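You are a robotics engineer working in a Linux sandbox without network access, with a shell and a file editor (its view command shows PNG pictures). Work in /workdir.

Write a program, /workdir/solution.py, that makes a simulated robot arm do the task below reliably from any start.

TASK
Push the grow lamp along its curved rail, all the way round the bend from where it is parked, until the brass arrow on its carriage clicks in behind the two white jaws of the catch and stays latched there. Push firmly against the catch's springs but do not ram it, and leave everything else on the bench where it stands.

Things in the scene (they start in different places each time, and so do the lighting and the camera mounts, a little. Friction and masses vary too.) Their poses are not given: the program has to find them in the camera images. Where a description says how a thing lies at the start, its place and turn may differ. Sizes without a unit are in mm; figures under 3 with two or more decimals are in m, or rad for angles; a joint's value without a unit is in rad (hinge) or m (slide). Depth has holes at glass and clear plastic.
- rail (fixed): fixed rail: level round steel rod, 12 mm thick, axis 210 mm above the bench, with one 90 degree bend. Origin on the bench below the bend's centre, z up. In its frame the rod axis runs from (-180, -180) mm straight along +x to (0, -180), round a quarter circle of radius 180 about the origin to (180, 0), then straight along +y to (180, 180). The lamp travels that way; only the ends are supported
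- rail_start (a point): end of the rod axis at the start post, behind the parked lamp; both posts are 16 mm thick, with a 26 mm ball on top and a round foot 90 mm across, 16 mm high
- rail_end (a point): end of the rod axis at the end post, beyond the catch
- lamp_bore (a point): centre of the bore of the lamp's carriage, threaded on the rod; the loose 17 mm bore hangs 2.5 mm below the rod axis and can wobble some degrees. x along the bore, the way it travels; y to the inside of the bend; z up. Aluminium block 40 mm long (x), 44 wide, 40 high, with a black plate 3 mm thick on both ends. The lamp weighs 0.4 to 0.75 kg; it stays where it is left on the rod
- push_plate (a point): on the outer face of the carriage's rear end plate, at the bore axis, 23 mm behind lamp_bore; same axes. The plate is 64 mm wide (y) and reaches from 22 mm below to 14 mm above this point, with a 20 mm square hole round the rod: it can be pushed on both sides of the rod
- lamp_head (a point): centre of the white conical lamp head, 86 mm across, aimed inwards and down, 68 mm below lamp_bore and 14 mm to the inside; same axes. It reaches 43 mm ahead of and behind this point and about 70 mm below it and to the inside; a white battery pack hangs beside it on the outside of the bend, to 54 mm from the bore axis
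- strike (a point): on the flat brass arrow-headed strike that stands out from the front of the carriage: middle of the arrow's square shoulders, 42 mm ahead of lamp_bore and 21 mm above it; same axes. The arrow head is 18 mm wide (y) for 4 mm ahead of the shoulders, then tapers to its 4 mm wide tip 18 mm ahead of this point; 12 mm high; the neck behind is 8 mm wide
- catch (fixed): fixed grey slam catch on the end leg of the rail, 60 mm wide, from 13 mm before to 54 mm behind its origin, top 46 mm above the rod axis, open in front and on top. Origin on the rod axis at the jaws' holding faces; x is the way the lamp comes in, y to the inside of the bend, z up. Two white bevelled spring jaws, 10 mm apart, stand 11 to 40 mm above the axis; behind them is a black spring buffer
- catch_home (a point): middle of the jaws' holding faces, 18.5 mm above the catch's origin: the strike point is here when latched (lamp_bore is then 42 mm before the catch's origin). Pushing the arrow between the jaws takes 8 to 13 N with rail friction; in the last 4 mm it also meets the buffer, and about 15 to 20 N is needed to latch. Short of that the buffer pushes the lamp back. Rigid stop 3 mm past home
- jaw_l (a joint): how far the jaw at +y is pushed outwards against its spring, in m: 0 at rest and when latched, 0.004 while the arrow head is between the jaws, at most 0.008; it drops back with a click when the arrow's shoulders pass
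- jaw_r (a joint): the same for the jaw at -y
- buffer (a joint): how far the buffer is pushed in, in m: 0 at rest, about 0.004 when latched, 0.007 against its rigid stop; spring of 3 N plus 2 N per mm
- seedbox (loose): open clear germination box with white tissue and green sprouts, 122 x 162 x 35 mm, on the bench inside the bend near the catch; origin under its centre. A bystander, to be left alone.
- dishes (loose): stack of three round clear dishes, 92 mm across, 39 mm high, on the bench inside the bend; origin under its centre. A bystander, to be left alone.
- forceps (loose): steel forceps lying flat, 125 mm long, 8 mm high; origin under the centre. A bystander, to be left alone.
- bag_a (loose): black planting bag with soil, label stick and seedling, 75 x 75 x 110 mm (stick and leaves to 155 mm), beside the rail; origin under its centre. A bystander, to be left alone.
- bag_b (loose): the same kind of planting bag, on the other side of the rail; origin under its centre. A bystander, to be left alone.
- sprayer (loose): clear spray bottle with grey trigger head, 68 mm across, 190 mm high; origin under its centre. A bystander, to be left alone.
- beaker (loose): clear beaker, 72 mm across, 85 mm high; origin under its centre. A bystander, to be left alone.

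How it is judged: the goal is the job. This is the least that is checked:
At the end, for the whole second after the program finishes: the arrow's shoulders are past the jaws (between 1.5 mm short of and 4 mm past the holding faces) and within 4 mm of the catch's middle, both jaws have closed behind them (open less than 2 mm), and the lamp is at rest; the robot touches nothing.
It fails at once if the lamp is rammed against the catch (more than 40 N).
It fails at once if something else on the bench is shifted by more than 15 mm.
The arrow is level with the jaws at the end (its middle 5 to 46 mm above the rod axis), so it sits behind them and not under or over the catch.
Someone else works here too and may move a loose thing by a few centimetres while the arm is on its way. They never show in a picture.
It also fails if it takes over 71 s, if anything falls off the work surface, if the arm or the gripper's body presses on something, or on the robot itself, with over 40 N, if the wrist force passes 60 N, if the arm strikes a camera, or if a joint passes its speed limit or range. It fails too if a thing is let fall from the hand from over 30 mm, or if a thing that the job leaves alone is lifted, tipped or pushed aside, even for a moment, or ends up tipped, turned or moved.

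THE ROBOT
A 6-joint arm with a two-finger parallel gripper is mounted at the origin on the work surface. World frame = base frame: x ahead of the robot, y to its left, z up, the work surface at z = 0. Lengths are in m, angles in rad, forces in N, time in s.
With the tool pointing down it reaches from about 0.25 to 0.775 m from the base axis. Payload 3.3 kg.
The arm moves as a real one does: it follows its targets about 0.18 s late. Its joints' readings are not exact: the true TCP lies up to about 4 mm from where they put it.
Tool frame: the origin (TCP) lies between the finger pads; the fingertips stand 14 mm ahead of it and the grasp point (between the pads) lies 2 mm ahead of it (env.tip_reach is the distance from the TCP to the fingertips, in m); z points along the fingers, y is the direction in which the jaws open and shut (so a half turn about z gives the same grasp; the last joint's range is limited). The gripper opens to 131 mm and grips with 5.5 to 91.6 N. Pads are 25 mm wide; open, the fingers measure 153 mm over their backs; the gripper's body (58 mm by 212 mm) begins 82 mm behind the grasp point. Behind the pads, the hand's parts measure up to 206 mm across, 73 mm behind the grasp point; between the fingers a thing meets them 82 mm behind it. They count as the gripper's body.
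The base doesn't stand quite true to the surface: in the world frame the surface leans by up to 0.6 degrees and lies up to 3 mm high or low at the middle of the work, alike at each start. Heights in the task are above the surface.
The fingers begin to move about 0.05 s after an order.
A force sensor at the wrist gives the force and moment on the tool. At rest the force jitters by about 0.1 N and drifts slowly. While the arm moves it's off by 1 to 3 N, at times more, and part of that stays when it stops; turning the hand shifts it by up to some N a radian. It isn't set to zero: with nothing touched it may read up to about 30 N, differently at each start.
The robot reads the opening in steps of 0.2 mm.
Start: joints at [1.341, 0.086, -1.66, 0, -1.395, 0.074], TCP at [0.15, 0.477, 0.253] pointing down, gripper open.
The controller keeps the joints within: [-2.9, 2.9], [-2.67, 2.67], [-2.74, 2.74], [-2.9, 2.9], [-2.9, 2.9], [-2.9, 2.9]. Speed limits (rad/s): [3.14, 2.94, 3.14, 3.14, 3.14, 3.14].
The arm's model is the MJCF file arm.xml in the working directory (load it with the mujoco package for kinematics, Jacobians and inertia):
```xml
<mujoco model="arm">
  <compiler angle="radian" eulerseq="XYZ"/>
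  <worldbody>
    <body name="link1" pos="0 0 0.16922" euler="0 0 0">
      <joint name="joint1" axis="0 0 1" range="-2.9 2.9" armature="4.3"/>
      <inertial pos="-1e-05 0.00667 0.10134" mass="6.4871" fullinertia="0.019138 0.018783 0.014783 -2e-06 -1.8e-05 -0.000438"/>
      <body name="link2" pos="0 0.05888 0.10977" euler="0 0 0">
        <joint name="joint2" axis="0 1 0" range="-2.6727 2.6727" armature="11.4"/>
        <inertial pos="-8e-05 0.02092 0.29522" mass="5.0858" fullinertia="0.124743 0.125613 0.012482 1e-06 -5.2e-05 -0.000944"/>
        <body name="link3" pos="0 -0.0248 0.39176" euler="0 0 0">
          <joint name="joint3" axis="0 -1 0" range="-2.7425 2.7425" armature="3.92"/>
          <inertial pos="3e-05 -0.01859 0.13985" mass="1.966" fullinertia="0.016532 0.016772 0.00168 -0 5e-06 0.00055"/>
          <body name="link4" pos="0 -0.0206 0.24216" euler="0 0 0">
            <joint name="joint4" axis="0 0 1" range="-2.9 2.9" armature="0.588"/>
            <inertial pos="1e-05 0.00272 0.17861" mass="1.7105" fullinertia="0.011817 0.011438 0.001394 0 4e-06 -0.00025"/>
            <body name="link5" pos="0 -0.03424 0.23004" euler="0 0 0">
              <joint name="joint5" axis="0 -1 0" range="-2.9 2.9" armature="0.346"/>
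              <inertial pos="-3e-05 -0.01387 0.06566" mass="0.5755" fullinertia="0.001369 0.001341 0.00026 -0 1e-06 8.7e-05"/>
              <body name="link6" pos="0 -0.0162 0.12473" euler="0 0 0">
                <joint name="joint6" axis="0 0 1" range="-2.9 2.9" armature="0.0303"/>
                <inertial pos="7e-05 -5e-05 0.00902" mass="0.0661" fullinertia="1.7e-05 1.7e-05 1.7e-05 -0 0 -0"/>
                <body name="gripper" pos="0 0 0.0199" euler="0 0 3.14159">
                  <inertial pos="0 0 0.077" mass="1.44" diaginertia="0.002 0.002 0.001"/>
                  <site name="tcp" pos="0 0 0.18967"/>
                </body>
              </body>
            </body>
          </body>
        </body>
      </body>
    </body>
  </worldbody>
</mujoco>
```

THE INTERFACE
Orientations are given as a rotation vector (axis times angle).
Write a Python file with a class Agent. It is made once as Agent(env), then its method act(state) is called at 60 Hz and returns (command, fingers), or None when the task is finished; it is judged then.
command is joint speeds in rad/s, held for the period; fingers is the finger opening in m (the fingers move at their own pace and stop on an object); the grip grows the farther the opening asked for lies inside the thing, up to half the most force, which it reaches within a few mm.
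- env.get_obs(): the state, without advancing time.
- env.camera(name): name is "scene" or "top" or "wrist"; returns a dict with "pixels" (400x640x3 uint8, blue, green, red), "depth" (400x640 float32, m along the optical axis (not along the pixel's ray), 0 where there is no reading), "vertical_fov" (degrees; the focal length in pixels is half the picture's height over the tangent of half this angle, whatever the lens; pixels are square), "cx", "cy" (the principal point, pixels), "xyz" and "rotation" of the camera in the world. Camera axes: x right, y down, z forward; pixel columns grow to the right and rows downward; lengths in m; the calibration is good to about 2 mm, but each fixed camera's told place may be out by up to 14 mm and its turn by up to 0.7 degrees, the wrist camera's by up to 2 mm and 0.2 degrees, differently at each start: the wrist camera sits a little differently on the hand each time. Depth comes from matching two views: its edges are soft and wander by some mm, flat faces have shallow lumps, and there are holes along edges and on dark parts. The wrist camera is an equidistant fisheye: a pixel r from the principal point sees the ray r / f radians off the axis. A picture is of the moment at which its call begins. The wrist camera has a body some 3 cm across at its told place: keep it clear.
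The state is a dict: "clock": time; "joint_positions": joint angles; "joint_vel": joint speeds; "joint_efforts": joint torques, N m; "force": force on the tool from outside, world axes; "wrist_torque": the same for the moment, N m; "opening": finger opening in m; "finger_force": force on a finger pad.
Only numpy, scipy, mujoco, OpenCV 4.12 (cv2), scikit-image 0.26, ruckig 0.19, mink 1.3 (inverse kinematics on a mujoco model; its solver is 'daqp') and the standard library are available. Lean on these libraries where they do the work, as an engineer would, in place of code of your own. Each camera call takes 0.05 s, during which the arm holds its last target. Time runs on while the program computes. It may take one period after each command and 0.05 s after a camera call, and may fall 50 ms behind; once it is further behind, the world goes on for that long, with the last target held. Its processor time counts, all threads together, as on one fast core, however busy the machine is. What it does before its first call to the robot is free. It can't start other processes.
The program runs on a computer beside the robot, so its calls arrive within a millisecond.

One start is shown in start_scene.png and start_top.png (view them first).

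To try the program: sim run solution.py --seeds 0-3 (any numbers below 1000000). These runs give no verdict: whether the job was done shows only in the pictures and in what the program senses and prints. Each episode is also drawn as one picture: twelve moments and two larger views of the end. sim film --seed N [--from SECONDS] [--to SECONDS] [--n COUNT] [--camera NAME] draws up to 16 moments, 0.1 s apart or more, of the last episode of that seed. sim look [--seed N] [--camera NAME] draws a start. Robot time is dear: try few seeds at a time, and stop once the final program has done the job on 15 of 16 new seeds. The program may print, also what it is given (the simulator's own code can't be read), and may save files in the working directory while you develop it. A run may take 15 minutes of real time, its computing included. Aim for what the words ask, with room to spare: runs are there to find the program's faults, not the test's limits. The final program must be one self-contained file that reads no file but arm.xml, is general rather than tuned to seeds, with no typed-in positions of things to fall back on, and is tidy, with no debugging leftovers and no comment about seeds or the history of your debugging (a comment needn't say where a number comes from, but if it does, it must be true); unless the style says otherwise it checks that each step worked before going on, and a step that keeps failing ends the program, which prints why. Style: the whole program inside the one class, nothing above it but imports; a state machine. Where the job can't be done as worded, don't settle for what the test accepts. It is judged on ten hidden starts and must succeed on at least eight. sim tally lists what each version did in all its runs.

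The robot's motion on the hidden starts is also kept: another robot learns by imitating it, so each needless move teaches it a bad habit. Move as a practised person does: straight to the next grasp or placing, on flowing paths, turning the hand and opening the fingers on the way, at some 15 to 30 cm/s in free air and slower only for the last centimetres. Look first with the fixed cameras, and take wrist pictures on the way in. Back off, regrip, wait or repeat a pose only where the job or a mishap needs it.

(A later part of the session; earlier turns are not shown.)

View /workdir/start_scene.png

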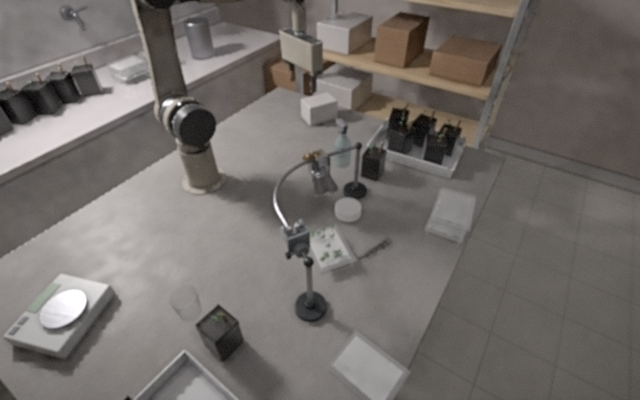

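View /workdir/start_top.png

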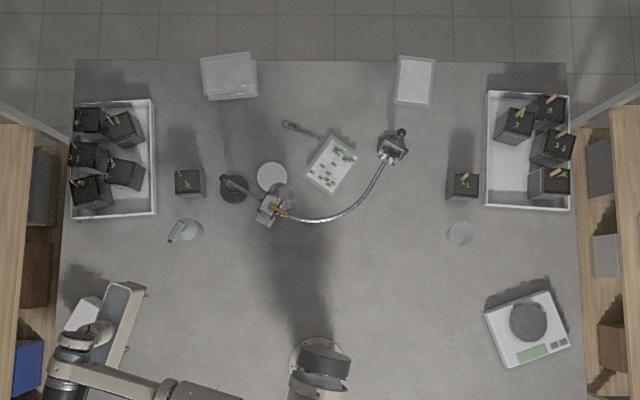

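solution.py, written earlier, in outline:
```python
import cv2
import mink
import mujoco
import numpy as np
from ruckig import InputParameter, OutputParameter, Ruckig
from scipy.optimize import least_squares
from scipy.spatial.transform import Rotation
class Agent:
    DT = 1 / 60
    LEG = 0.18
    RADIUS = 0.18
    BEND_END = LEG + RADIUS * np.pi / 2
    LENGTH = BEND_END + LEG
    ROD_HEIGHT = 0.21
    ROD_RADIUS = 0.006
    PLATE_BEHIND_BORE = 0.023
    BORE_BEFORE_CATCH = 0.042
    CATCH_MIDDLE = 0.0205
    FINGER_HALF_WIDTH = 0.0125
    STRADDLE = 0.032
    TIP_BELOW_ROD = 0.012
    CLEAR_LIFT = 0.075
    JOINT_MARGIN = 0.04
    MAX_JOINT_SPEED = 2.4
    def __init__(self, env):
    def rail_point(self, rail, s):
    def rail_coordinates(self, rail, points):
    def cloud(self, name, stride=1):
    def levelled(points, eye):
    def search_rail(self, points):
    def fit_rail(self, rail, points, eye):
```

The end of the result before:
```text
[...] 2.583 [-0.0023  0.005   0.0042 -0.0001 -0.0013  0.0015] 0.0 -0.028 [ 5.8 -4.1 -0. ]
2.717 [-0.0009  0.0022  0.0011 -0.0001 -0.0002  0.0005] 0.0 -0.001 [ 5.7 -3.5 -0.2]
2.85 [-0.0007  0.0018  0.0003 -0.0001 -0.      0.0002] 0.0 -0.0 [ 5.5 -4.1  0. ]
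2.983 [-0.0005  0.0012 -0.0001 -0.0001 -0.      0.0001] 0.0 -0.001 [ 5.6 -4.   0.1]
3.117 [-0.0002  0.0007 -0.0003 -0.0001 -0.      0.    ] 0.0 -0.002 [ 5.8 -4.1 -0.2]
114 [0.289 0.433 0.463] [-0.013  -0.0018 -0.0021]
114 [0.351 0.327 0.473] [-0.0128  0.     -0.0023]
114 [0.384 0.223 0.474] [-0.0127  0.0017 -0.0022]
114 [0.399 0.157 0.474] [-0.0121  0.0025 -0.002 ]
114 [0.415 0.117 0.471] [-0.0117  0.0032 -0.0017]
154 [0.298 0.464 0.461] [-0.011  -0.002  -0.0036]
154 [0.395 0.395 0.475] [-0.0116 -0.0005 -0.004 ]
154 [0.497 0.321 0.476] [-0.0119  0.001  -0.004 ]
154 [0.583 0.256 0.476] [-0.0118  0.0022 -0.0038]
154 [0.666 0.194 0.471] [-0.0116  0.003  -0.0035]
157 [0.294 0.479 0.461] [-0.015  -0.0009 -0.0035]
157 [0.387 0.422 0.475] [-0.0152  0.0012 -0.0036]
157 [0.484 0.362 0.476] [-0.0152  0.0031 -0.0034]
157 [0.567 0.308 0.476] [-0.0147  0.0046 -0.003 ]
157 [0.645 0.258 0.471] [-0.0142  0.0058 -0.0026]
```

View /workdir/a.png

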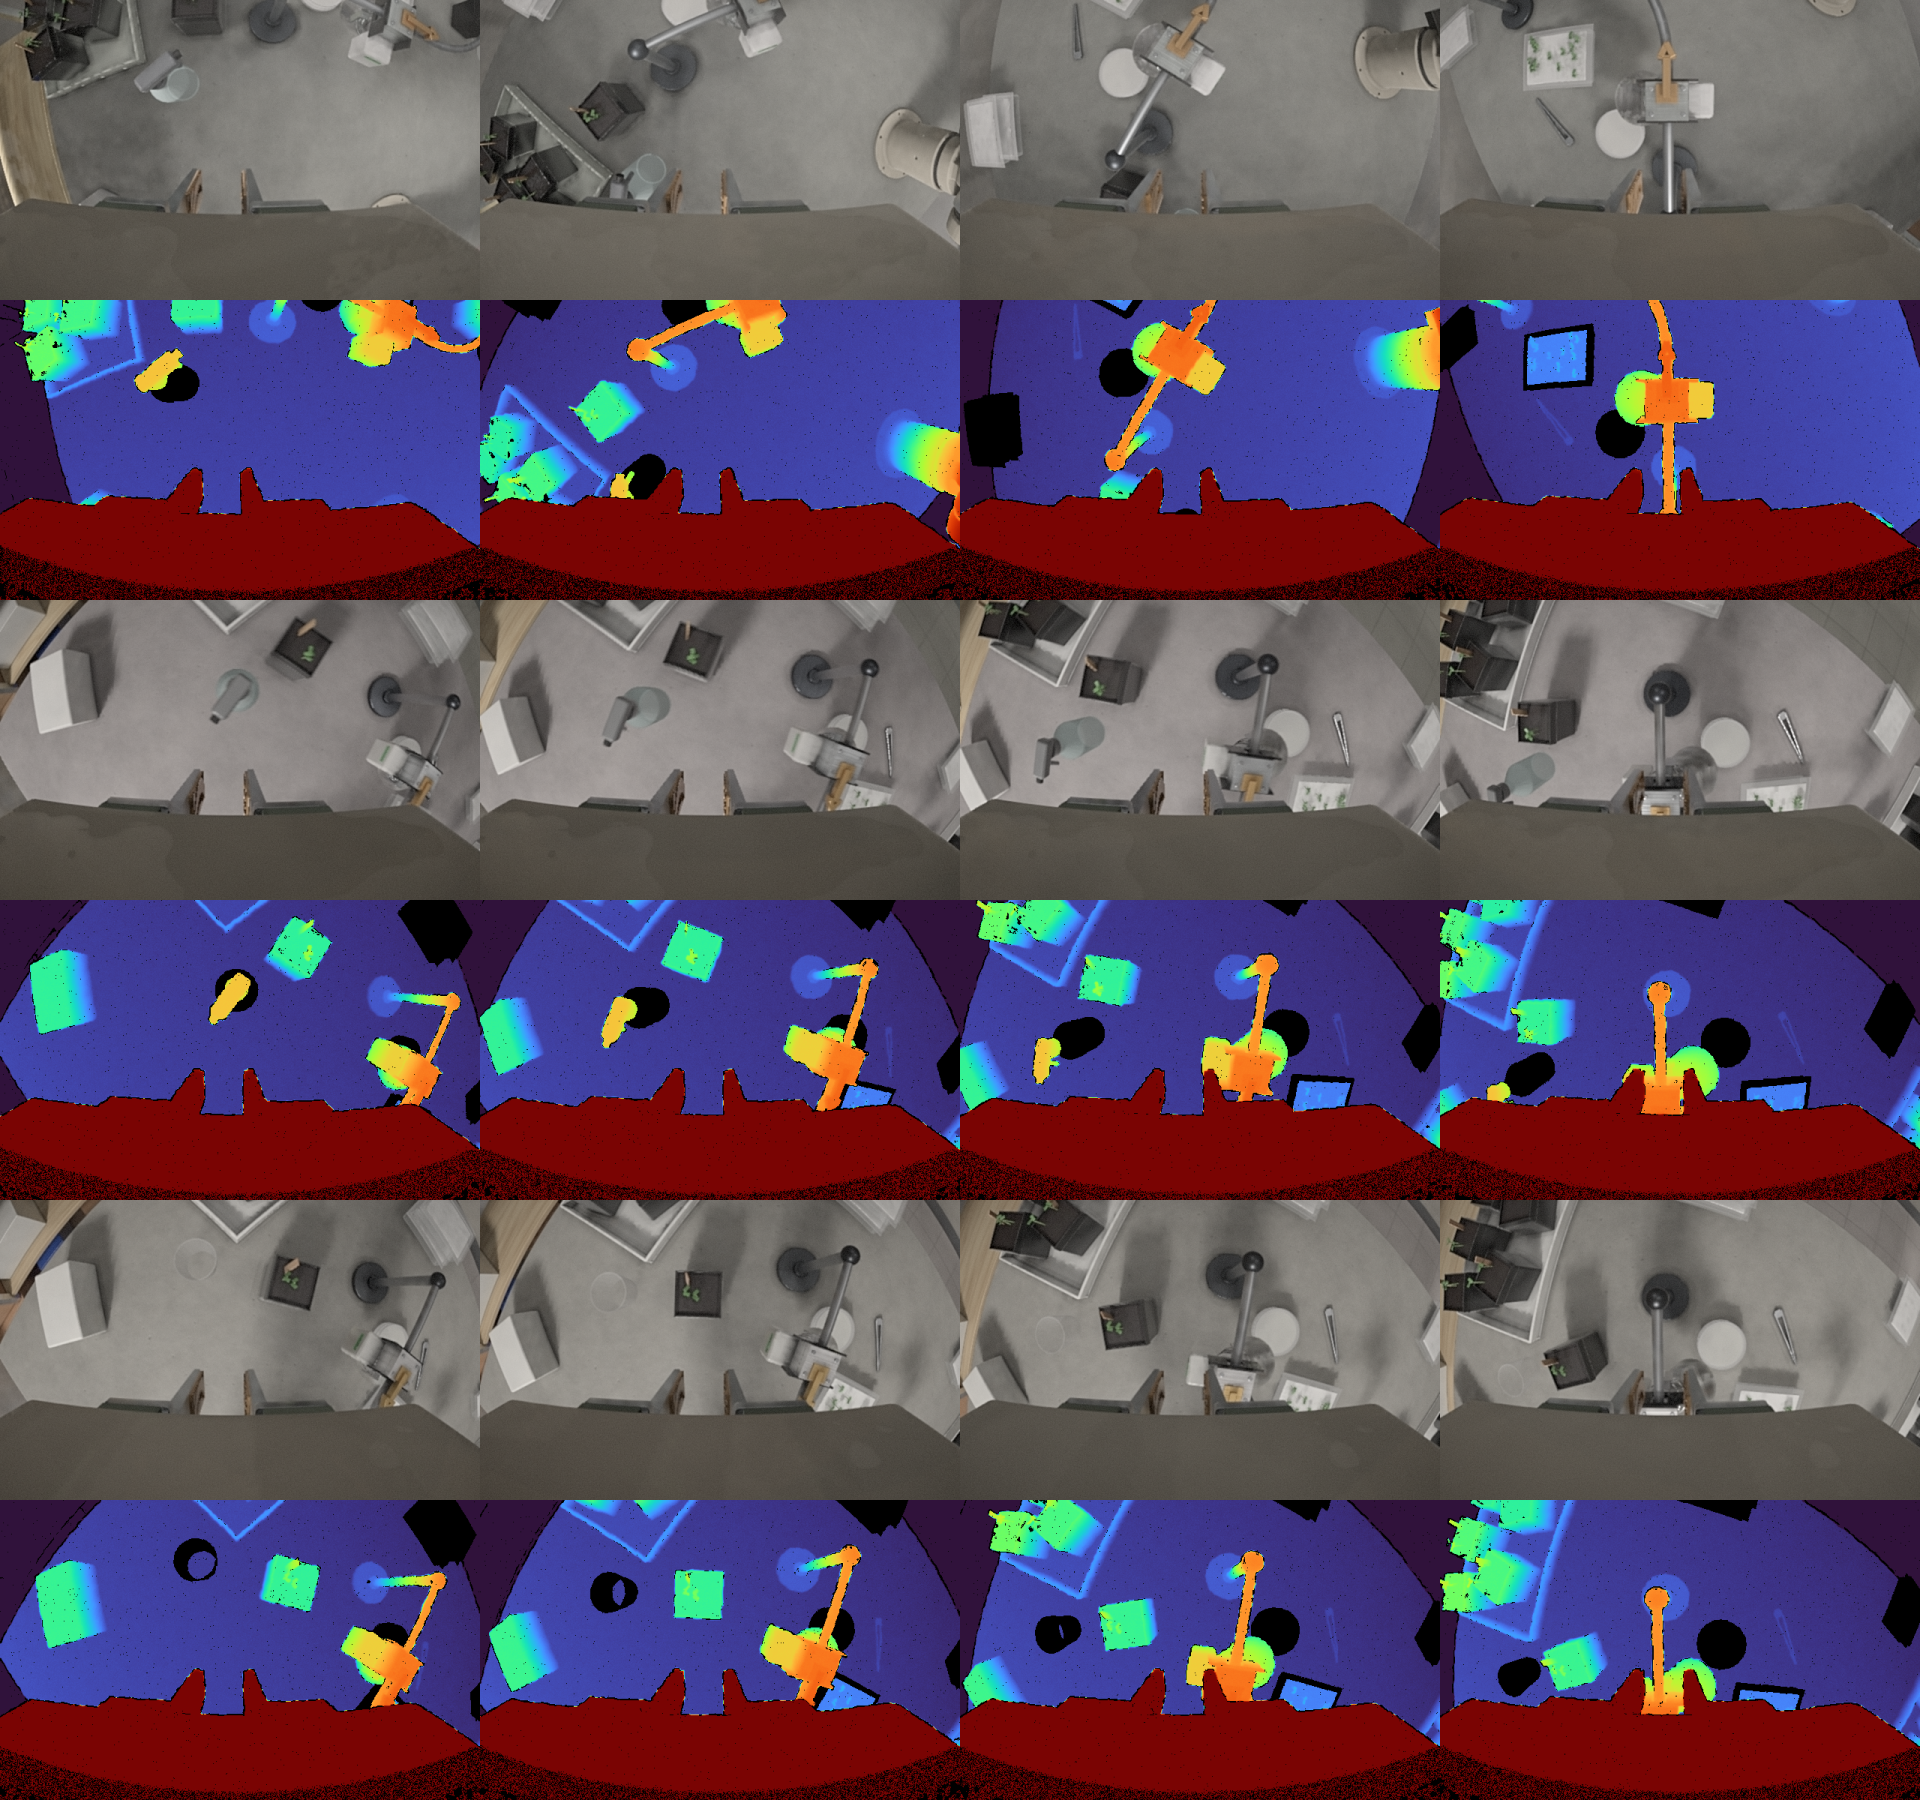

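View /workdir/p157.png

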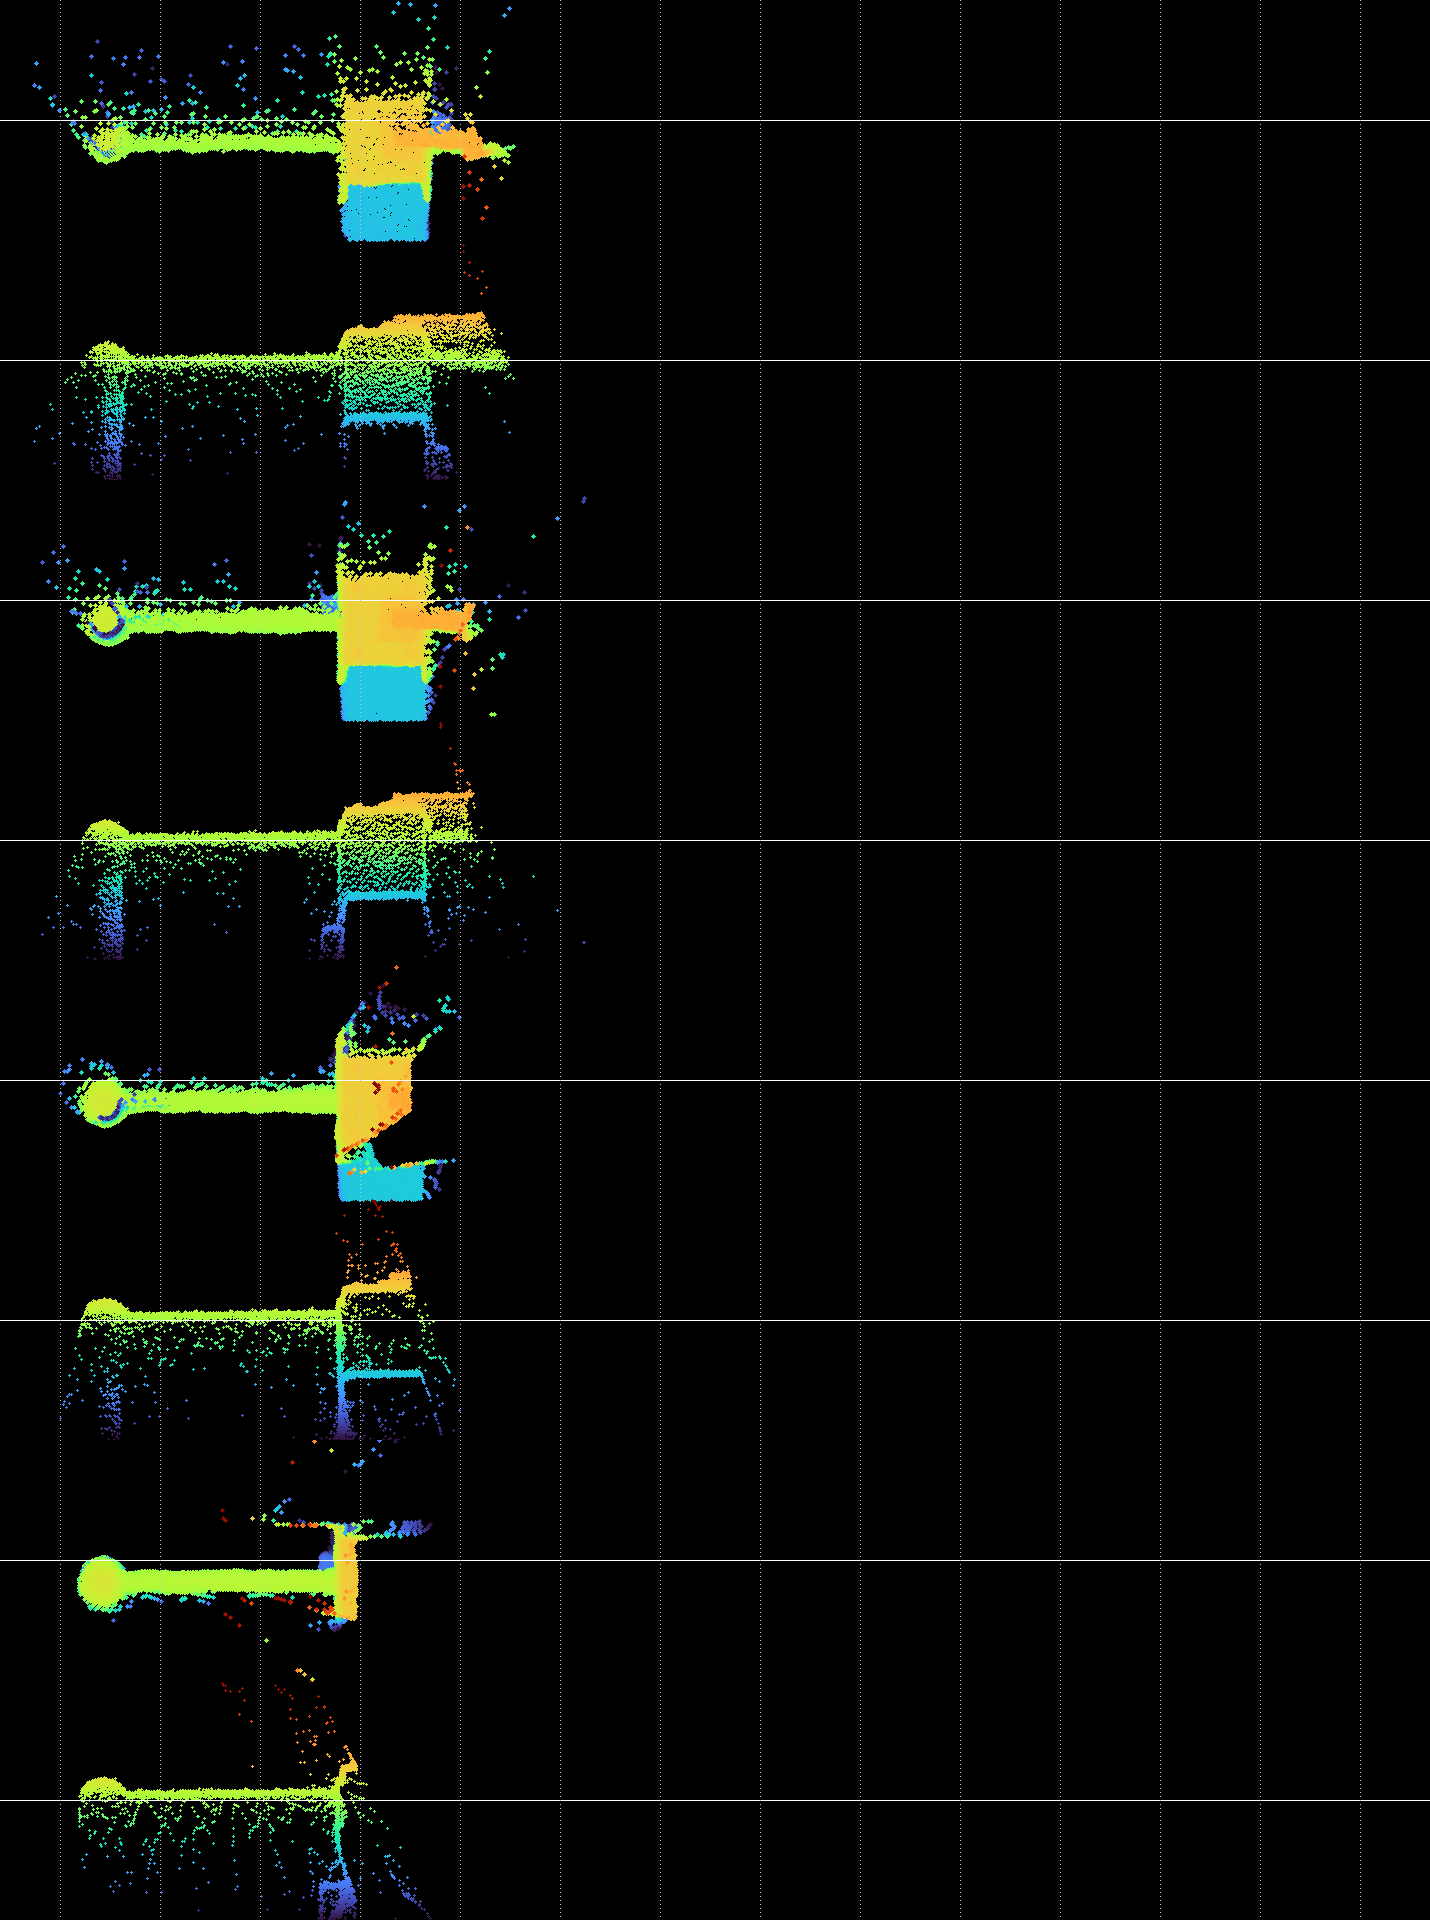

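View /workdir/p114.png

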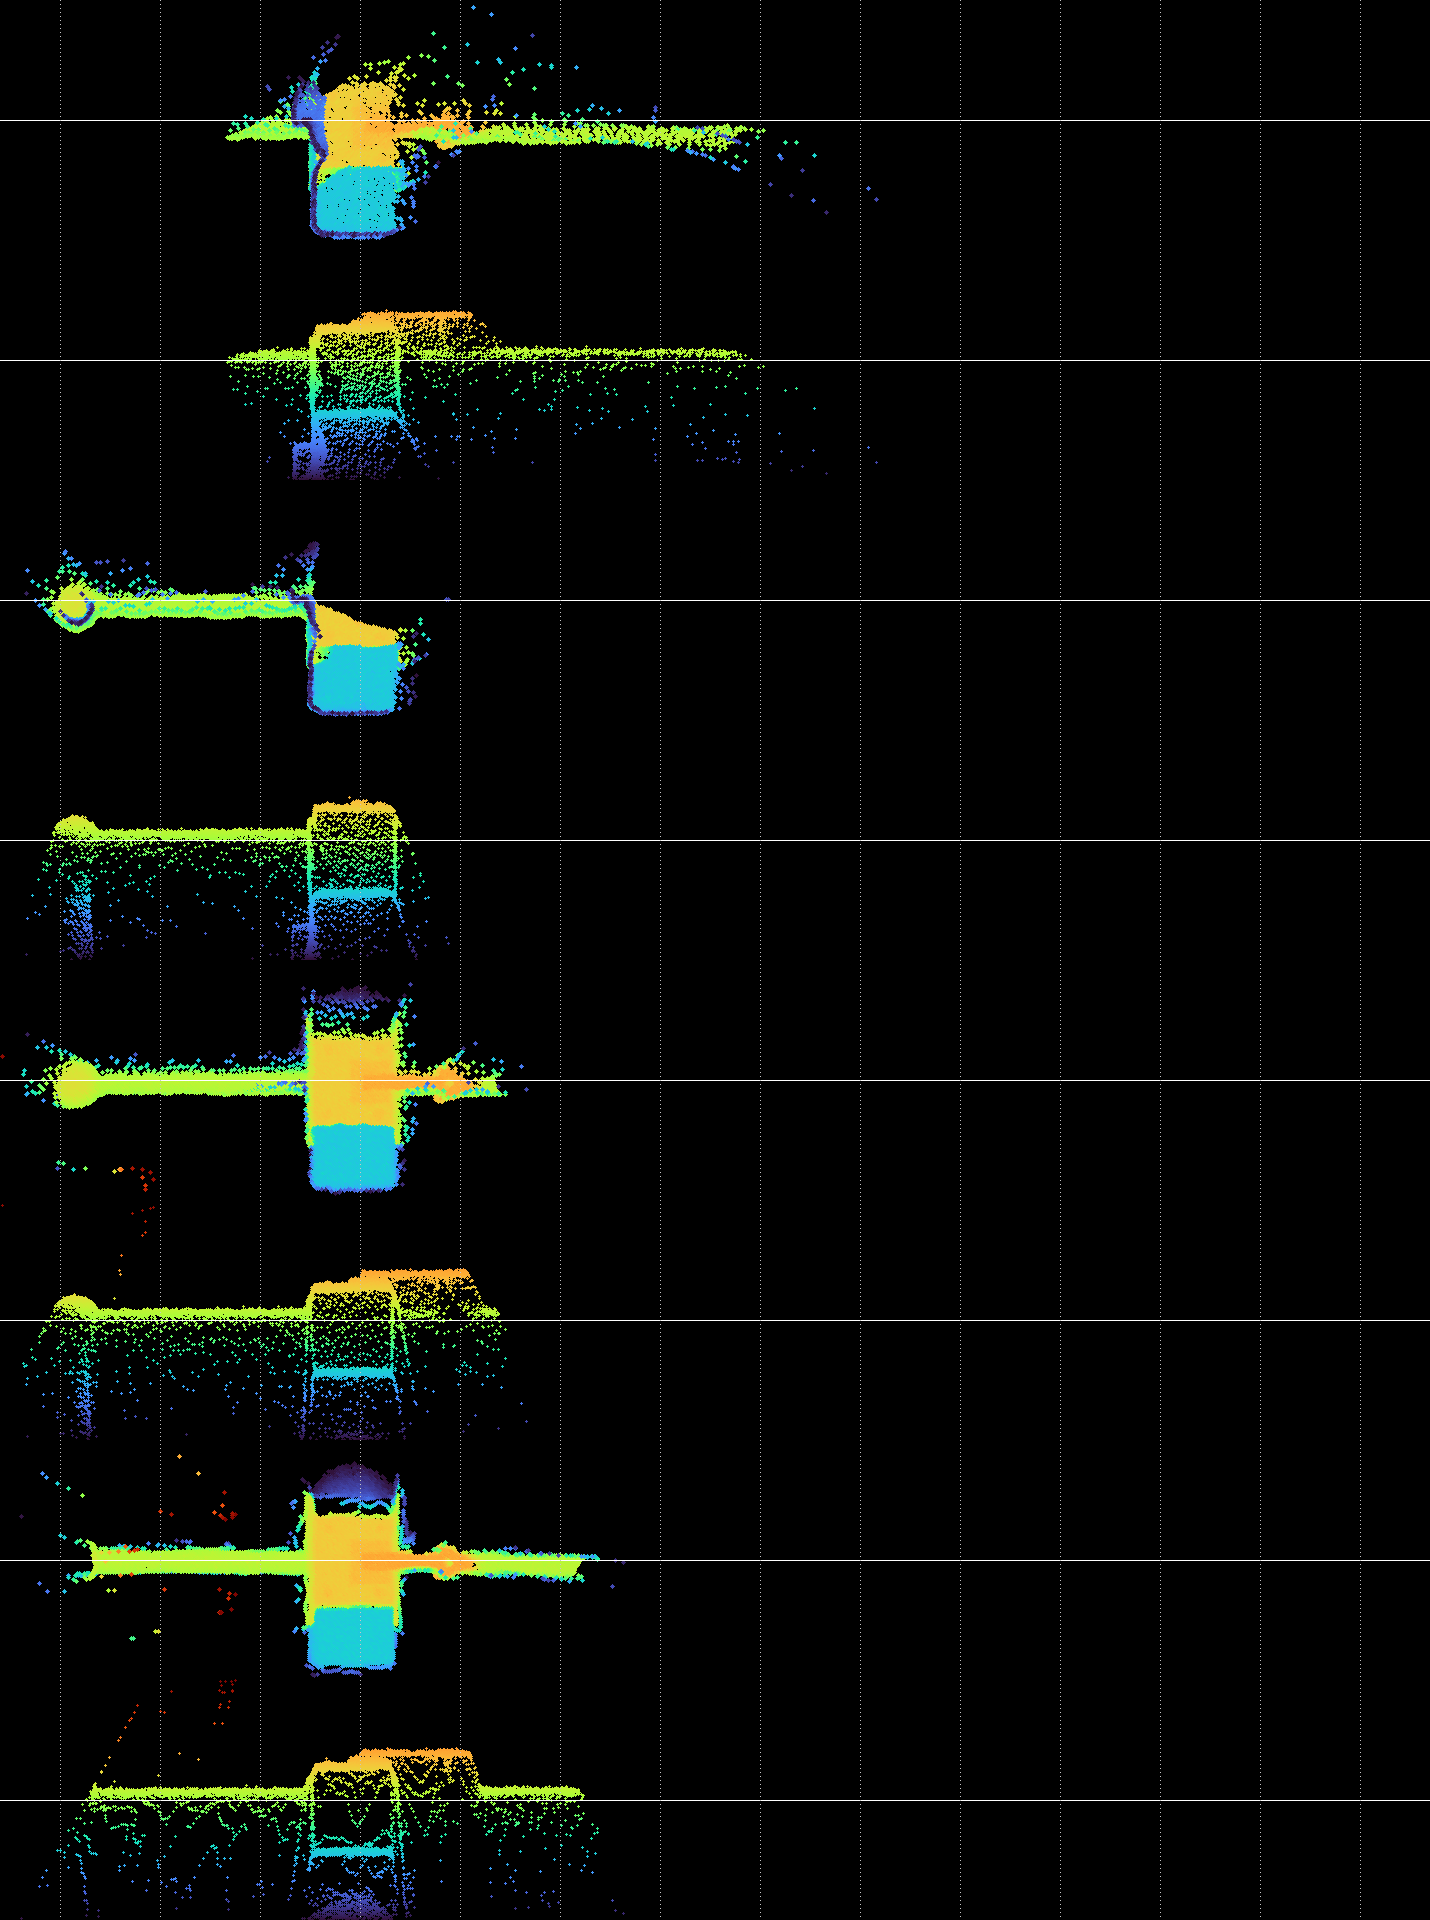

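```bash
cd /workdir; cat > solution.py <<'E'
from collections import deque
from types import SimpleNamespace

import cv2
import mink
import mujoco
import numpy as np
from ruckig import InputParameter, OutputParameter, Ruckig, Synchronization
from scipy.optimize import least_squares
from scipy.spatial.transform import Rotation


class Agent:
    """Pushes the grow lamp round its rail into the catch, with the fingers astride the rod.

    States: look -> approach -> descend -> push -> latch -> release -> leave.

    A place on the rail is a length along the rod from the start post. The rail's pose
    is (x, y, height of the rod axis, yaw). The hand's reference is the pose that pushes
    a carriage at `along`, plus an offset `aside` (x, y, yaw) and a `lift`. Each of the
    three has its own jerk-limited profile, so that moves overlap and flow.
    """

    DT = 1 / 60
    MAX_MISHAPS = 3
    TIME_LIMIT = 65.0

    # Rail, lamp and catch.
    LEG = 0.18
    RADIUS = 0.18
    LENGTH = 2 * LEG + RADIUS * np.pi / 2
    ROD_HEIGHT = 0.21
    ROD_RADIUS = 0.006
    BALL_RADIUS = 0.013
    PLATE_BEHIND_BORE = 0.023
    HOME_BEFORE_CATCH_FRONT = 0.042 - 0.013

    # Hand.
    HAND_BEHIND_BORE = PLATE_BEHIND_BORE + 0.0125
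    STRADDLE = 0.032
    TIPS_BELOW_ROD = 0.012
    LANDING_GAP = 0.014
    CLEAR_LIFT = 0.085
    MAX_JOINT_SPEED = 2.5
    JOINT_MARGIN = 0.06

    # Speeds.
    FREE_SPEED = 0.27
    PUSH_SPEED = 0.16
    TOUCH_SPEED = 0.04
    ENTRY_SPEED = 0.025
    LATCH_SPEED = 0.008
    ENTRY_LENGTH = 0.026

    # Forces.
    BUMP_FORCE = 12.0
    FIRM_FORCE = 22.0

    def __init__(self, env):
        self.env = env
        self.model = mujoco.MjModel.from_xml_path("arm.xml")
        self.target = mink.Configuration(self.model)
        self.measured = mink.Configuration(self.model)
        self.task = mink.FrameTask("tcp", "site", position_cost=1.0, orientation_cost=0.3)
        self.limits = [mink.ConfigurationLimit(self.model, min_distance_from_limits=0.02)]
        self.arm_offset = self.tcp_pose(self.target)[1]
        self.along, self.aside, self.lift = self.profile(1), self.profile(3), self.profile(1)
        self.rays = {}
        self.rod_points = []
        self.forces = deque(maxlen=30)
        self.rail = None
        self.mishaps = 0
        self.state = self.look

    def act(self, obs):
        self.obs = obs
        self.forces.append(obs["force"])
        self.force = np.mean(list(self.forces)[-3:], axis=0)
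        self.measured.update(obs["joint_positions"])
        if obs["clock"] > self.TIME_LIMIT:
            self.give_up("out of time")
        else:
            self.state()
        if self.state is None:
            return None
        if self.rail is None:
            return np.zeros(6), obs["opening"]
        return self.follow(), self.STRADDLE

    # ------------------------------------------------------------------ states

    def look(self):
        """Finds the rail, the lamp and the catch with a fixed camera."""
        found = self.survey("top") or self.survey("scene")
        if not found:
            return self.mishap("the fixed cameras do not show the rail, lamp and catch", self.look)
        self.rail, self.lamp, self.home = found
        self.surveyed_rail = self.rail.copy()
        self.target.update(self.obs["joint_positions"])
        start = self.tcp_pose(self.target)
        self.grip_turn = self.choose_grip_turn(start[3])
        self.rebase(start, self.lamp - self.LANDING_GAP)
        self.begin_approach()

    def begin_approach(self):
        self.picture_distances = [0.14, 0.055]
        self.plate_seen = False
        self.steer(self.lift, self.CLEAR_LIFT, 0.12, 0.5)
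        self.state = self.approach

    def approach(self):
        """Arcs over to just behind the lamp, correcting the aim with wrist pictures."""
        if self.bumped():
            return self.mishap("the hand met something on the way", self.begin_recovery)
        remaining = np.hypot(*self.aside.now.current_position[:2])
        if self.picture_distances:
            if remaining < self.picture_distances[0]:
                self.picture_distances.pop(0)
                self.plate_seen |= self.sight_lamp()
        elif not self.plate_seen:
            if remaining < 0.001:
                self.mishap("the wrist camera does not show the push plate", self.begin_approach)
        elif self.time_left(self.aside) < 0.4:
            self.steer(self.lift, 0.0, 0.16, 0.6)
            self.state = self.descend

    def descend(self):
        """Lowers the fingers on both sides of the rod and rounds off into the push."""
        if self.bumped():
            return self.mishap("the fingers met something on the way down", self.begin_recovery)
        if self.position(self.lift) < 0.008:
            self.steer(self.along, self.home, self.TOUCH_SPEED, 0.3)
            self.picture_places = [self.LEG + self.RADIUS * turn for turn in (1.1,)]
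            self.state = self.touch

    def touch(self):
        """Meets the push plate gently, then gets up to speed."""
        if self.bumped():
            return self.mishap("the lamp does not start", self.begin_recovery)
        if self.position(self.along) > self.lamp + 0.004:
            self.steer(self.along, self.home - self.ENTRY_LENGTH, self.PUSH_SPEED, 0.3, self.ENTRY_SPEED)
            self.state = self.push

    def push(self):
        """Pushes round the bend, checking the line of the rod on the way."""
        self.lamp = max(self.lamp, self.hand_place())
        if self.bumped():
            return self.mishap("the lamp sticks on the rail", self.begin_recovery)
        if self.picture_places and self.position(self.along) > self.picture_places[0]:
            self.picture_places.pop(0)
            self.sight_rod()
        if self.position(self.along) >= self.home - self.ENTRY_LENGTH - 0.001:
            self.sliding_force = np.mean(list(self.forces)[-12:], axis=0)
            self.steer(self.along, self.home + 0.025, self.ENTRY_SPEED, 0.3)
            self.state = self.latch

    def latch(self):
        load = self.load(self.sliding_force)
        if load > 4:
            self.steer(self.along, self.home + 0.025, self.LATCH_SPEED, 0.3)
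        if load > self.FIRM_FORCE or self.time_left(self.along) <= 0:
            self.deepest = self.hand_place()
            self.steer(self.along, self.deepest - 0.016, 0.015, 0.5)
            self.state = self.release

    def release(self):
        if self.hand_place() < self.deepest - 0.010:
            self.steer(self.lift, self.CLEAR_LIFT, 0.18, 0.6)
            self.state = self.leave

    def leave(self):
        if self.time_left(self.lift) < -0.3:
            self.state = None

    def begin_recovery(self):
        """Backs off from where the hand really is and lifts it clear."""
        self.steer(self.along, min(self.hand_place(), self.lamp) - self.LANDING_GAP, 0.08, 1.5)
        self.steer(self.aside, self.aside.now.current_position, 0.3, 2.0)
        self.steer(self.lift, self.CLEAR_LIFT, 0.12, 1.5)
        self.state = self.recover

    def recover(self):
        if max(self.time_left(p) for p in (self.along, self.aside, self.lift)) < -0.2:
            self.rebase(self.reference(), self.lamp - self.LANDING_GAP)
            self.begin_approach()

    def mishap(self, reason, retry):
        self.mishaps += 1
        if self.mishaps > self.MAX_MISHAPS:
            return self.give_up(reason)
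        print(f"Trying again: {reason}.")
        self.state = retry

    def give_up(self, reason):
        print(f"Giving up: {reason}.")
        self.state = None

    # ------------------------------------------------------------------ touch

    def bumped(self):
        """Whether the force has risen sharply; the sensor's zero wanders too much for a fixed tare."""
        return np.linalg.norm(self.force - self.forces[0]) > self.BUMP_FORCE

    def load(self, zero):
        """The force against the hand along the end leg."""
        heading = self.rail[3] + np.pi / 2
        return (zero - self.force) @ [np.cos(heading), np.sin(heading), 0]

    # ------------------------------------------------------------------ motion

    def profile(self, size):
        now = InputParameter(size)
        now.max_velocity = now.max_acceleration = now.max_jerk = [1.0] * size
        now.synchronization = Synchronization.Phase
        return SimpleNamespace(planner=Ruckig(size, self.DT), now=now, next=OutputParameter(size), fresh=True)

    @staticmethod
    def steer(profile, goal, speed, acceleration, end_speed=0.0):
        ones = np.ones(profile.now.degrees_of_freedom)
        profile.now.target_position = goal * ones
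        profile.now.target_velocity = end_speed * ones
        profile.now.max_velocity = speed * ones
        profile.now.max_acceleration = acceleration * ones
        profile.now.max_jerk = 8 * acceleration * ones
        profile.fresh = True

    @staticmethod
    def position(profile):
        return profile.now.current_position[0]

    @staticmethod
    def time_left(profile):
        """Seconds until the profile reaches its goal; negative once it has."""
        return np.inf if profile.fresh else profile.next.trajectory.duration - profile.next.time

    @staticmethod
    def tcp_pose(configuration):
        frame = configuration.get_transform_frame_to_world("tcp", "site")
        axes = frame.rotation().as_matrix()
        return np.r_[frame.translation(), np.arctan2(axes[1, 0], axes[0, 0])]

    def pushing_pose(self, place):
        """TCP (x, y, z, yaw) astride the rod and square to the plate of a carriage at this place."""
        xy, _ = self.rail_point(self.rail, place - self.HAND_BEHIND_BORE)
        _, headings = self.rail_point(self.rail, place + np.linspace(-0.02, 0.02, 21))
        height = self.rail[2] - self.TIPS_BELOW_ROD + self.env.tip_reach
        return np.r_[xy, height, headings.mean() + self.grip_turn]

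    def reference(self):
        x, y, yaw = self.aside.now.current_position
        return self.pushing_pose(self.position(self.along)) + [x, y, self.position(self.lift), yaw]

    def hand_place(self):
        """Where on the rail a carriage touching the fingers is, by the joint readings."""
        return self.rail_coordinates(self.rail, self.tcp_pose(self.measured)[None])[0][0] + self.HAND_BEHIND_BORE

    def choose_grip_turn(self, start_yaw):
        """The half turns of the hand that keep the last joint in range all the way, with least turning."""
        self.grip_turn = 0.0
        path = np.array([self.pushing_pose(place) for place in np.linspace(self.lamp - 0.03, self.home, 12)])
        shoulder = (np.unwrap(np.arctan2(path[:, 1], path[:, 0]))
                    - np.arcsin(self.arm_offset / np.hypot(path[:, 0], path[:, 1])))
        joints = self.obs["joint_positions"]
        wrist = joints[5] + (shoulder - joints[0]) - (path[:, 3] - start_yaw)
        limit = self.model.jnt_range[5, 1] - self.JOINT_MARGIN
        return min(np.pi * np.arange(-4, 5), key=lambda turn: (
            max(np.abs(wrist - turn).max() - limit, 0), abs(wrist[0] - turn - joints[5])))

    def rebase(self, pose, place):
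        """Restates the reference pose about a new place or rail estimate, and steers the offset to zero."""
        offset = pose - self.pushing_pose(place)
        self.along.now.target_position = [self.along.now.target_position[0] + place - self.position(self.along)]
        self.along.now.current_position = [place]
        self.lift.now.current_position = [offset[2]]
        self.aside.now.current_position = offset[[0, 1, 3]]
        distance = np.hypot(offset[0], offset[1])
        share = np.maximum(np.abs(offset[:2]) / max(distance, 1e-6), 0.4)
        self.steer(self.aside, 0.0, np.r_[self.FREE_SPEED * share, 2.6], np.r_[0.6 * share, 5.0])

    def follow(self):
        """Advances the profiles by one period; returns the joint speeds that track the reference."""
        for profile in (self.along, self.aside, self.lift):
            profile.planner.update(profile.now, profile.next)
            profile.next.pass_to_input(profile.now)
            profile.fresh = False
        pose = self.reference()
        pointing_down = mink.SO3.from_z_radians(pose[3]) @ mink.SO3.from_x_radians(np.pi)
        self.task.set_target(mink.SE3.from_rotation_and_translation(pointing_down, pose[:3]))
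        speeds = mink.solve_ik(self.target, [self.task], self.DT, "daqp", damping=1e-6, limits=self.limits)
        speeds /= max(1.0, np.abs(speeds).max() / self.MAX_JOINT_SPEED)
        self.target.integrate_inplace(speeds, self.DT)
        return speeds

    # ------------------------------------------------------------------ rail geometry

    def rail_point(self, rail, place):
        """World xy of the rod axis at a place, and the heading of travel there."""
        turn = np.clip((place - self.LEG) / self.RADIUS, 0, np.pi / 2)
        straight = place - self.LEG - turn * self.RADIUS
        heading = rail[3] + turn
        c, s = np.cos(heading), np.sin(heading)
        return rail[:2] + np.stack([self.RADIUS * s + straight * c, straight * s - self.RADIUS * c], -1), heading

    def rail_coordinates(self, rail, points):
        """Each point's place along the rod, offset to the inside of the bend, and height over the axis."""
        c, s = np.cos(rail[3]), np.sin(rail[3])
        dx, dy = points[:, 0] - rail[0], points[:, 1] - rail[1]
        x, y = c * dx + s * dy, c * dy - s * dx
        turn = np.clip(np.arctan2(x + y, x - y) + np.pi / 4, 0, np.pi / 2)
        c, s = np.cos(turn), np.sin(turn)
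        return self.LEG + self.RADIUS * turn + x * c + y * s, self.RADIUS - x * s + y * c, points[:, 2] - rail[2]

    def surface_distance(self, rail, points):
        """Each point's distance from the surface of the rod or of the start post's ball."""
        place, side, height = self.rail_coordinates(rail, points)
        across = np.hypot(side, height)
        return np.minimum(np.hypot(across, np.minimum(place, 0)) - self.ROD_RADIUS,
                          np.hypot(across, place) - self.BALL_RADIUS)

    # ------------------------------------------------------------------ fixed cameras

    def cloud(self, name, stride=1):
        """Takes a picture; returns its depth readings as world points, and the camera's place."""
        picture = self.env.camera(name)
        depth = picture["depth"][::stride, ::stride]
        if name not in self.rays:
            rows, columns = picture["depth"].shape
            focal = rows / 2 / np.tan(np.radians(picture["vertical_fov"]) / 2)
            u, v = np.meshgrid((np.arange(0, columns, stride) - picture["cx"]) / focal,
                               (np.arange(0, rows, stride) - picture["cy"]) / focal)
            if name == "wrist":
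                angle = np.maximum(np.hypot(u, v), 1e-9)
                u, v = u * np.tan(angle) / angle, v * np.tan(angle) / angle
            self.rays[name] = np.dstack([u, v, np.ones_like(u)])
        seen = depth > 0
        turn = Rotation.from_rotvec(picture["rotation"]).as_matrix()
        return (self.rays[name][seen] * depth[seen, None]) @ turn.T + picture["xyz"], picture["xyz"]

    def survey(self, name):
        """The rail's pose, the lamp's place and its place when latched, or None if they are not all seen."""
        points, eye = self.cloud(name)
        points = self.levelled(points, eye)
        points = points[np.abs(points[:, 2] - self.ROD_HEIGHT - 0.015) < 0.045]
        rail = self.fit_outline(self.search_rail(points), points, eye)
        if rail is None:
            return None
        place, side, height = self.rail_coordinates(rail, points)
        on_rail = (np.abs(side) < 0.025) & (place > 0.03) & (place < self.LENGTH - 0.02)
        catch = place[on_rail & (place > self.LENGTH - self.LEG) & (height > 0.022)]
        if len(catch) < 40:
            return None
        front = np.percentile(catch, 2)
        carriage = place[on_rail & (np.abs(side) > 0.01) & (np.abs(height - 0.018) < 0.014) & (place < front - 0.02)]
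        if len(carriage) < 20:
            return None
        return rail, np.median(carriage), front - self.HOME_BEFORE_CATCH_FRONT

    @staticmethod
    def levelled(points, eye):
        """Turns and shifts a fixed camera's points so that the bench lies at z = 0."""
        sample = points[::23]
        design = np.c_[sample[:, :2], np.ones(len(sample))]
        plane = np.zeros(3)
        for band in (0.045, 0.02, 0.008):
            bench = np.abs(sample[:, 2] - design @ plane) < band
            plane = np.linalg.lstsq(design[bench], sample[bench, 2], rcond=None)[0]
        points = (points - eye) @ Rotation.from_rotvec([-plane[1], plane[0], 0]).as_matrix().T + eye
        points[:, 2] -= np.median(points[::23][bench, 2])
        return points

    def search_rail(self, points):
        """Coarse rail pose: the best match of its outline to a plan view of the points."""
        cell, reach, half = 0.012, 0.9, 25
        xy = points[np.abs(points[:, :2]).max(1) < reach, :2]
        plan = np.zeros((round(2 * reach / cell) + 1,) * 2, np.float32)
        plan[tuple(np.rint((xy + reach) / cell).astype(int).T)] = 1
        plan = np.pad(plan, half)
        matches = []
        for yaw in np.radians(np.arange(-180, 180, 4)):
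            axis, _ = self.rail_point(np.array([0, 0, 0, yaw]), np.linspace(0, self.LENGTH, 130))
            outline = np.zeros((2 * half + 1,) * 2, np.float32)
            np.add.at(outline, tuple(np.rint(axis / cell + half).astype(int).T), 1)
            scores = cv2.matchTemplate(plan, outline - cv2.blur(outline, (7, 7)), cv2.TM_CCORR)
            _, score, _, (j, i) = cv2.minMaxLoc(scores)
            matches.append((score, i * cell - reach, j * cell - reach, self.ROD_HEIGHT, yaw))
        return np.array(max(matches)[1:])

    def fit_outline(self, rail, points, eye):
        """Fits x, y and yaw to the bare rod and its two ends; None if too little of the rail is there."""
        points = points[np.abs(points[:, 2] - rail[2]) < 0.02]
        # Depth is soft on the thin rod, so each ray is cut at the rod's known height instead.
        points = eye + (points - eye) * ((rail[2] - eye[2]) / (points[:, 2:] - eye[2]))
        bins = np.arange(-0.05, self.LENGTH + 0.05, 0.01)
        for gate in (0.025, 0.015):
            place, side, _ = self.rail_coordinates(rail, points)
            near = (np.abs(side) < gate) & (place > bins[0]) & (place < bins[-1])
            if np.count_nonzero(np.histogram(place[near], bins)[0]) < 0.75 * self.LENGTH / 0.01:
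                return None
            wide, _ = np.histogram(place[np.abs(np.abs(side) - 0.022) < 0.008], bins)
            bare = np.interp(place, bins[:-1] + 0.005, wide) < 3
            rod = points[near & bare & (place > 0.02) & (place < self.LENGTH - 0.02)]
            ends = points[near][np.argsort(place[near])[[2, -3]]]

            def errors(p):
                pose = np.insert(p, 2, self.ROD_HEIGHT)
                middle = self.rail_coordinates(pose, ends)[0].mean() - self.LENGTH / 2
                return np.r_[self.rail_coordinates(pose, rod)[1], np.full(60, middle)]

            fit = least_squares(errors, rail[[0, 1, 3]], loss="soft_l1", f_scale=0.004)
            rail = np.insert(fit.x, 2, self.ROD_HEIGHT)
        return rail

    # ------------------------------------------------------------------ wrist camera

    def wrist_points(self):
        points, _ = self.cloud("wrist", stride=2)
        return points[np.abs(points[:, 2] - self.rail[2] - 0.007) < 0.02]

    def sight_lamp(self):
        """Corrects the rail and the lamp's place from above the start leg; returns whether that worked."""
        points = self.wrist_points()
        rail = self.rail if self.rod_points else self.shifted_onto_post(points)
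        rail = self.refit_rail(rail, points)
        if rail is None:
            return False
        pose = self.reference()
        self.rail = rail
        place, side, height = self.rail_coordinates(rail, points)
        top = np.sort(place[(np.abs(np.abs(side) - 0.016) < 0.007) & (np.abs(height - 0.015) < 0.008)
                            & (np.abs(place - self.lamp) < 0.08) & (place > 2 * self.BALL_RADIUS)])
        dense = np.flatnonzero(top[10:] - top[:-10] < 0.003)
        seen = len(dense) > 10
        if seen:
            self.lamp = top[dense[0] + 2] + self.PLATE_BEHIND_BORE
        self.rebase(pose, self.lamp - self.LANDING_GAP)
        return seen

    def sight_rod(self):
        """Corrects the rail while pushing; the earlier estimate stands if the rod is not seen."""
        rail = self.refit_rail(self.rail, self.wrist_points())
        if rail is not None:
            pose, goal = self.reference(), self.along.now.target_position
            self.rail = rail
            self.rebase(pose, self.rail_coordinates(rail, pose[None])[0][0] + self.HAND_BEHIND_BORE)
            self.along.now.target_position = goal

    def shifted_onto_post(self, points):
        """Slides the surveyed rail until the start leg and its ball cover most of the points."""
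        place, side, _ = self.rail_coordinates(self.rail, points)
        behind = (np.abs(side) < 0.06) & (place > -0.06) & (place < min(self.lamp - 0.06, self.LEG))
        steps = np.arange(-0.042, 0.043, 0.003)
        shifts = np.stack(np.meshgrid(steps, steps), -1).reshape(-1, 2)
        place, side = place[behind] - shifts[:, :1], side[behind] - shifts[:, 1:]
        covered = (place ** 2 + side ** 2 < self.BALL_RADIUS ** 2) | ((place > 0) & (np.abs(side) < self.ROD_RADIUS))
        forward, inward = shifts[np.argmax(covered.sum(1) - 100 * np.hypot(*shifts.T))]
        c, s = np.cos(self.rail[3]), np.sin(self.rail[3])
        return self.rail + [c * forward - s * inward, s * forward + c * inward, 0, 0]

    def refit_rail(self, rail, points):
        """Fits the rail to this and the earlier wrist pictures; None if this one does not show the rod."""
        place, _, height = self.rail_coordinates(rail, points)
        bare = (np.abs(place - self.lamp - 0.01) > 0.065) & (place < self.home)
        points = points[bare & (height > -0.006) & (np.abs(self.surface_distance(rail, points)) < 0.01)]
        if len(points) < 30:
            return None
        points = points[np.linspace(0, len(points) - 1, 200).astype(int)]
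        everything = np.vstack(self.rod_points + [points])

        def errors(pose):
            drift = (pose - self.surveyed_rail) * [0.02, 0.02, 0.02, 0.3]
            return np.r_[self.surface_distance(pose, everything), np.tile(drift, 10)]

        rail = least_squares(errors, rail, loss="soft_l1", f_scale=0.001, x_scale=[1, 1, 1, 5], max_nfev=15).x
        if np.median(np.abs(self.surface_distance(rail, points))) > 0.003:
            return None
        self.rod_points.append(points)
        return rail
E
cat > dev.py <<'E'
import sys,pickle,os,time,numpy as np
sys.path.insert(0,'/workdir')
import solution
class Env:
    def __init__(s,e): s.e=e; s.tip_reach=e.tip_reach; s.pics=[]
    def camera(s,n):
        c=s.e.camera(n); s.pics.append((n,c)); return c
class Agent(solution.Agent):
    def __init__(s,env):
        super().__init__(Env(env)); s.log=[]; s.last=None; s.lastrail=None; s.done=False
    def act(s,o):
        r=super().act(o)
        n=s.state.__name__ if s.state else 'end'
        if s.rail is not None:
            s.log.append(dict(t=o['clock'],n=n,f=o['force'],m=o['wrist_torque'],q=o['joint_positions'],tcp=s.tcp_pose(s.measured),ref=s.reference(),s=s.hand_place(),sr=s.position(s.along),rail=s.rail,home=s.home,cmd=None if r is None else r[0]))
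            if n!=s.last or s.rail is not s.lastrail: print(f"{o['clock']:.2f} {n} rail {(s.rail[:3]*1000).round(1)} {np.degrees(s.rail[3]):.2f} lamp {s.lamp*1000:.1f} home {s.home*1000:.1f} hand {s.hand_place()*1000:.1f} q6 {o['joint_positions'][5]:.2f}")
            s.last=n; s.lastrail=s.rail
        if r is None:
            s.env.camera('wrist')
            fn='data/r%d.pkl'%round(-np.degrees(s.surveyed_rail[3])*10); print(fn)
            pickle.dump(dict(log=s.log,pics=s.env.pics),open(fn,'wb'))
        return r
E
cat > t5.py <<'E'
import pickle,numpy as np,time
from solution import Agent
for n in (114,154,157):
    D=pickle.load(open(f'data/w{n}.pkl','rb'))
    class E:
        tip_reach=.014
        def camera(s,n): return D['top'] if n=='top' else s.c
    e=E();a=Agent(e); t=time.process_time();a.act(D['log'][0][0]);print(n,a.rail,a.lamp,a.home,a.grip_turn,time.process_time()-t)
    for _,e.c in D['pics'][2:]:
        t=time.process_time(); ok=a.sight_lamp(); print(ok,a.rail.round(4),round(a.lamp,4),round(time.process_time()-t,3))
    t=time.process_time();[a.follow() for _ in range(100)];print((time.process_time()-t)/100)
E
OMP_NUM_THREADS=1 python3 t5.py
```

```text
114 [ 0.58075829  0.01448339  0.21       -1.99835589] 0.14488509126199256 0.5098892888391692 0.0 0.07189750800000005
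True [ 0.5753  0.0092  0.2078 -1.9985] 0.1399 0.009
True [ 0.5757  0.0093  0.2079 -1.9988] 0.1401 0.006
True [ 0.5766  0.0094  0.2083 -1.998 ] 0.1404 0.007
0.00014512586000000048
154 [ 0.59051058 -0.02847928  0.21       -2.688888  ] 0.12934048975125972 0.5249173127256429 3.141592653589793 0.06756122600000003
True [ 0.5725 -0.0302  0.2048 -2.6894] 0.1266 0.011
True [ 0.5722 -0.0297  0.2051 -2.689 ] 0.1247 0.006
True [ 0.5726 -0.029   0.2053 -2.6887] 0.1245 0.006
0.0001555216600000009
157 [ 0.55644888  0.03921878  0.21       -2.74078941] 0.1408344201098311 0.5335624466351248 3.141592653589793 0.06948956699999997
True [ 0.5337  0.0402  0.206  -2.7414] 0.1412 0.01
True [ 0.5336  0.0404  0.2064 -2.7414] 0.1398 0.005
True [ 0.5338  0.0407  0.2068 -2.7412] 0.1395 0.006
0.00014323505000000015
```

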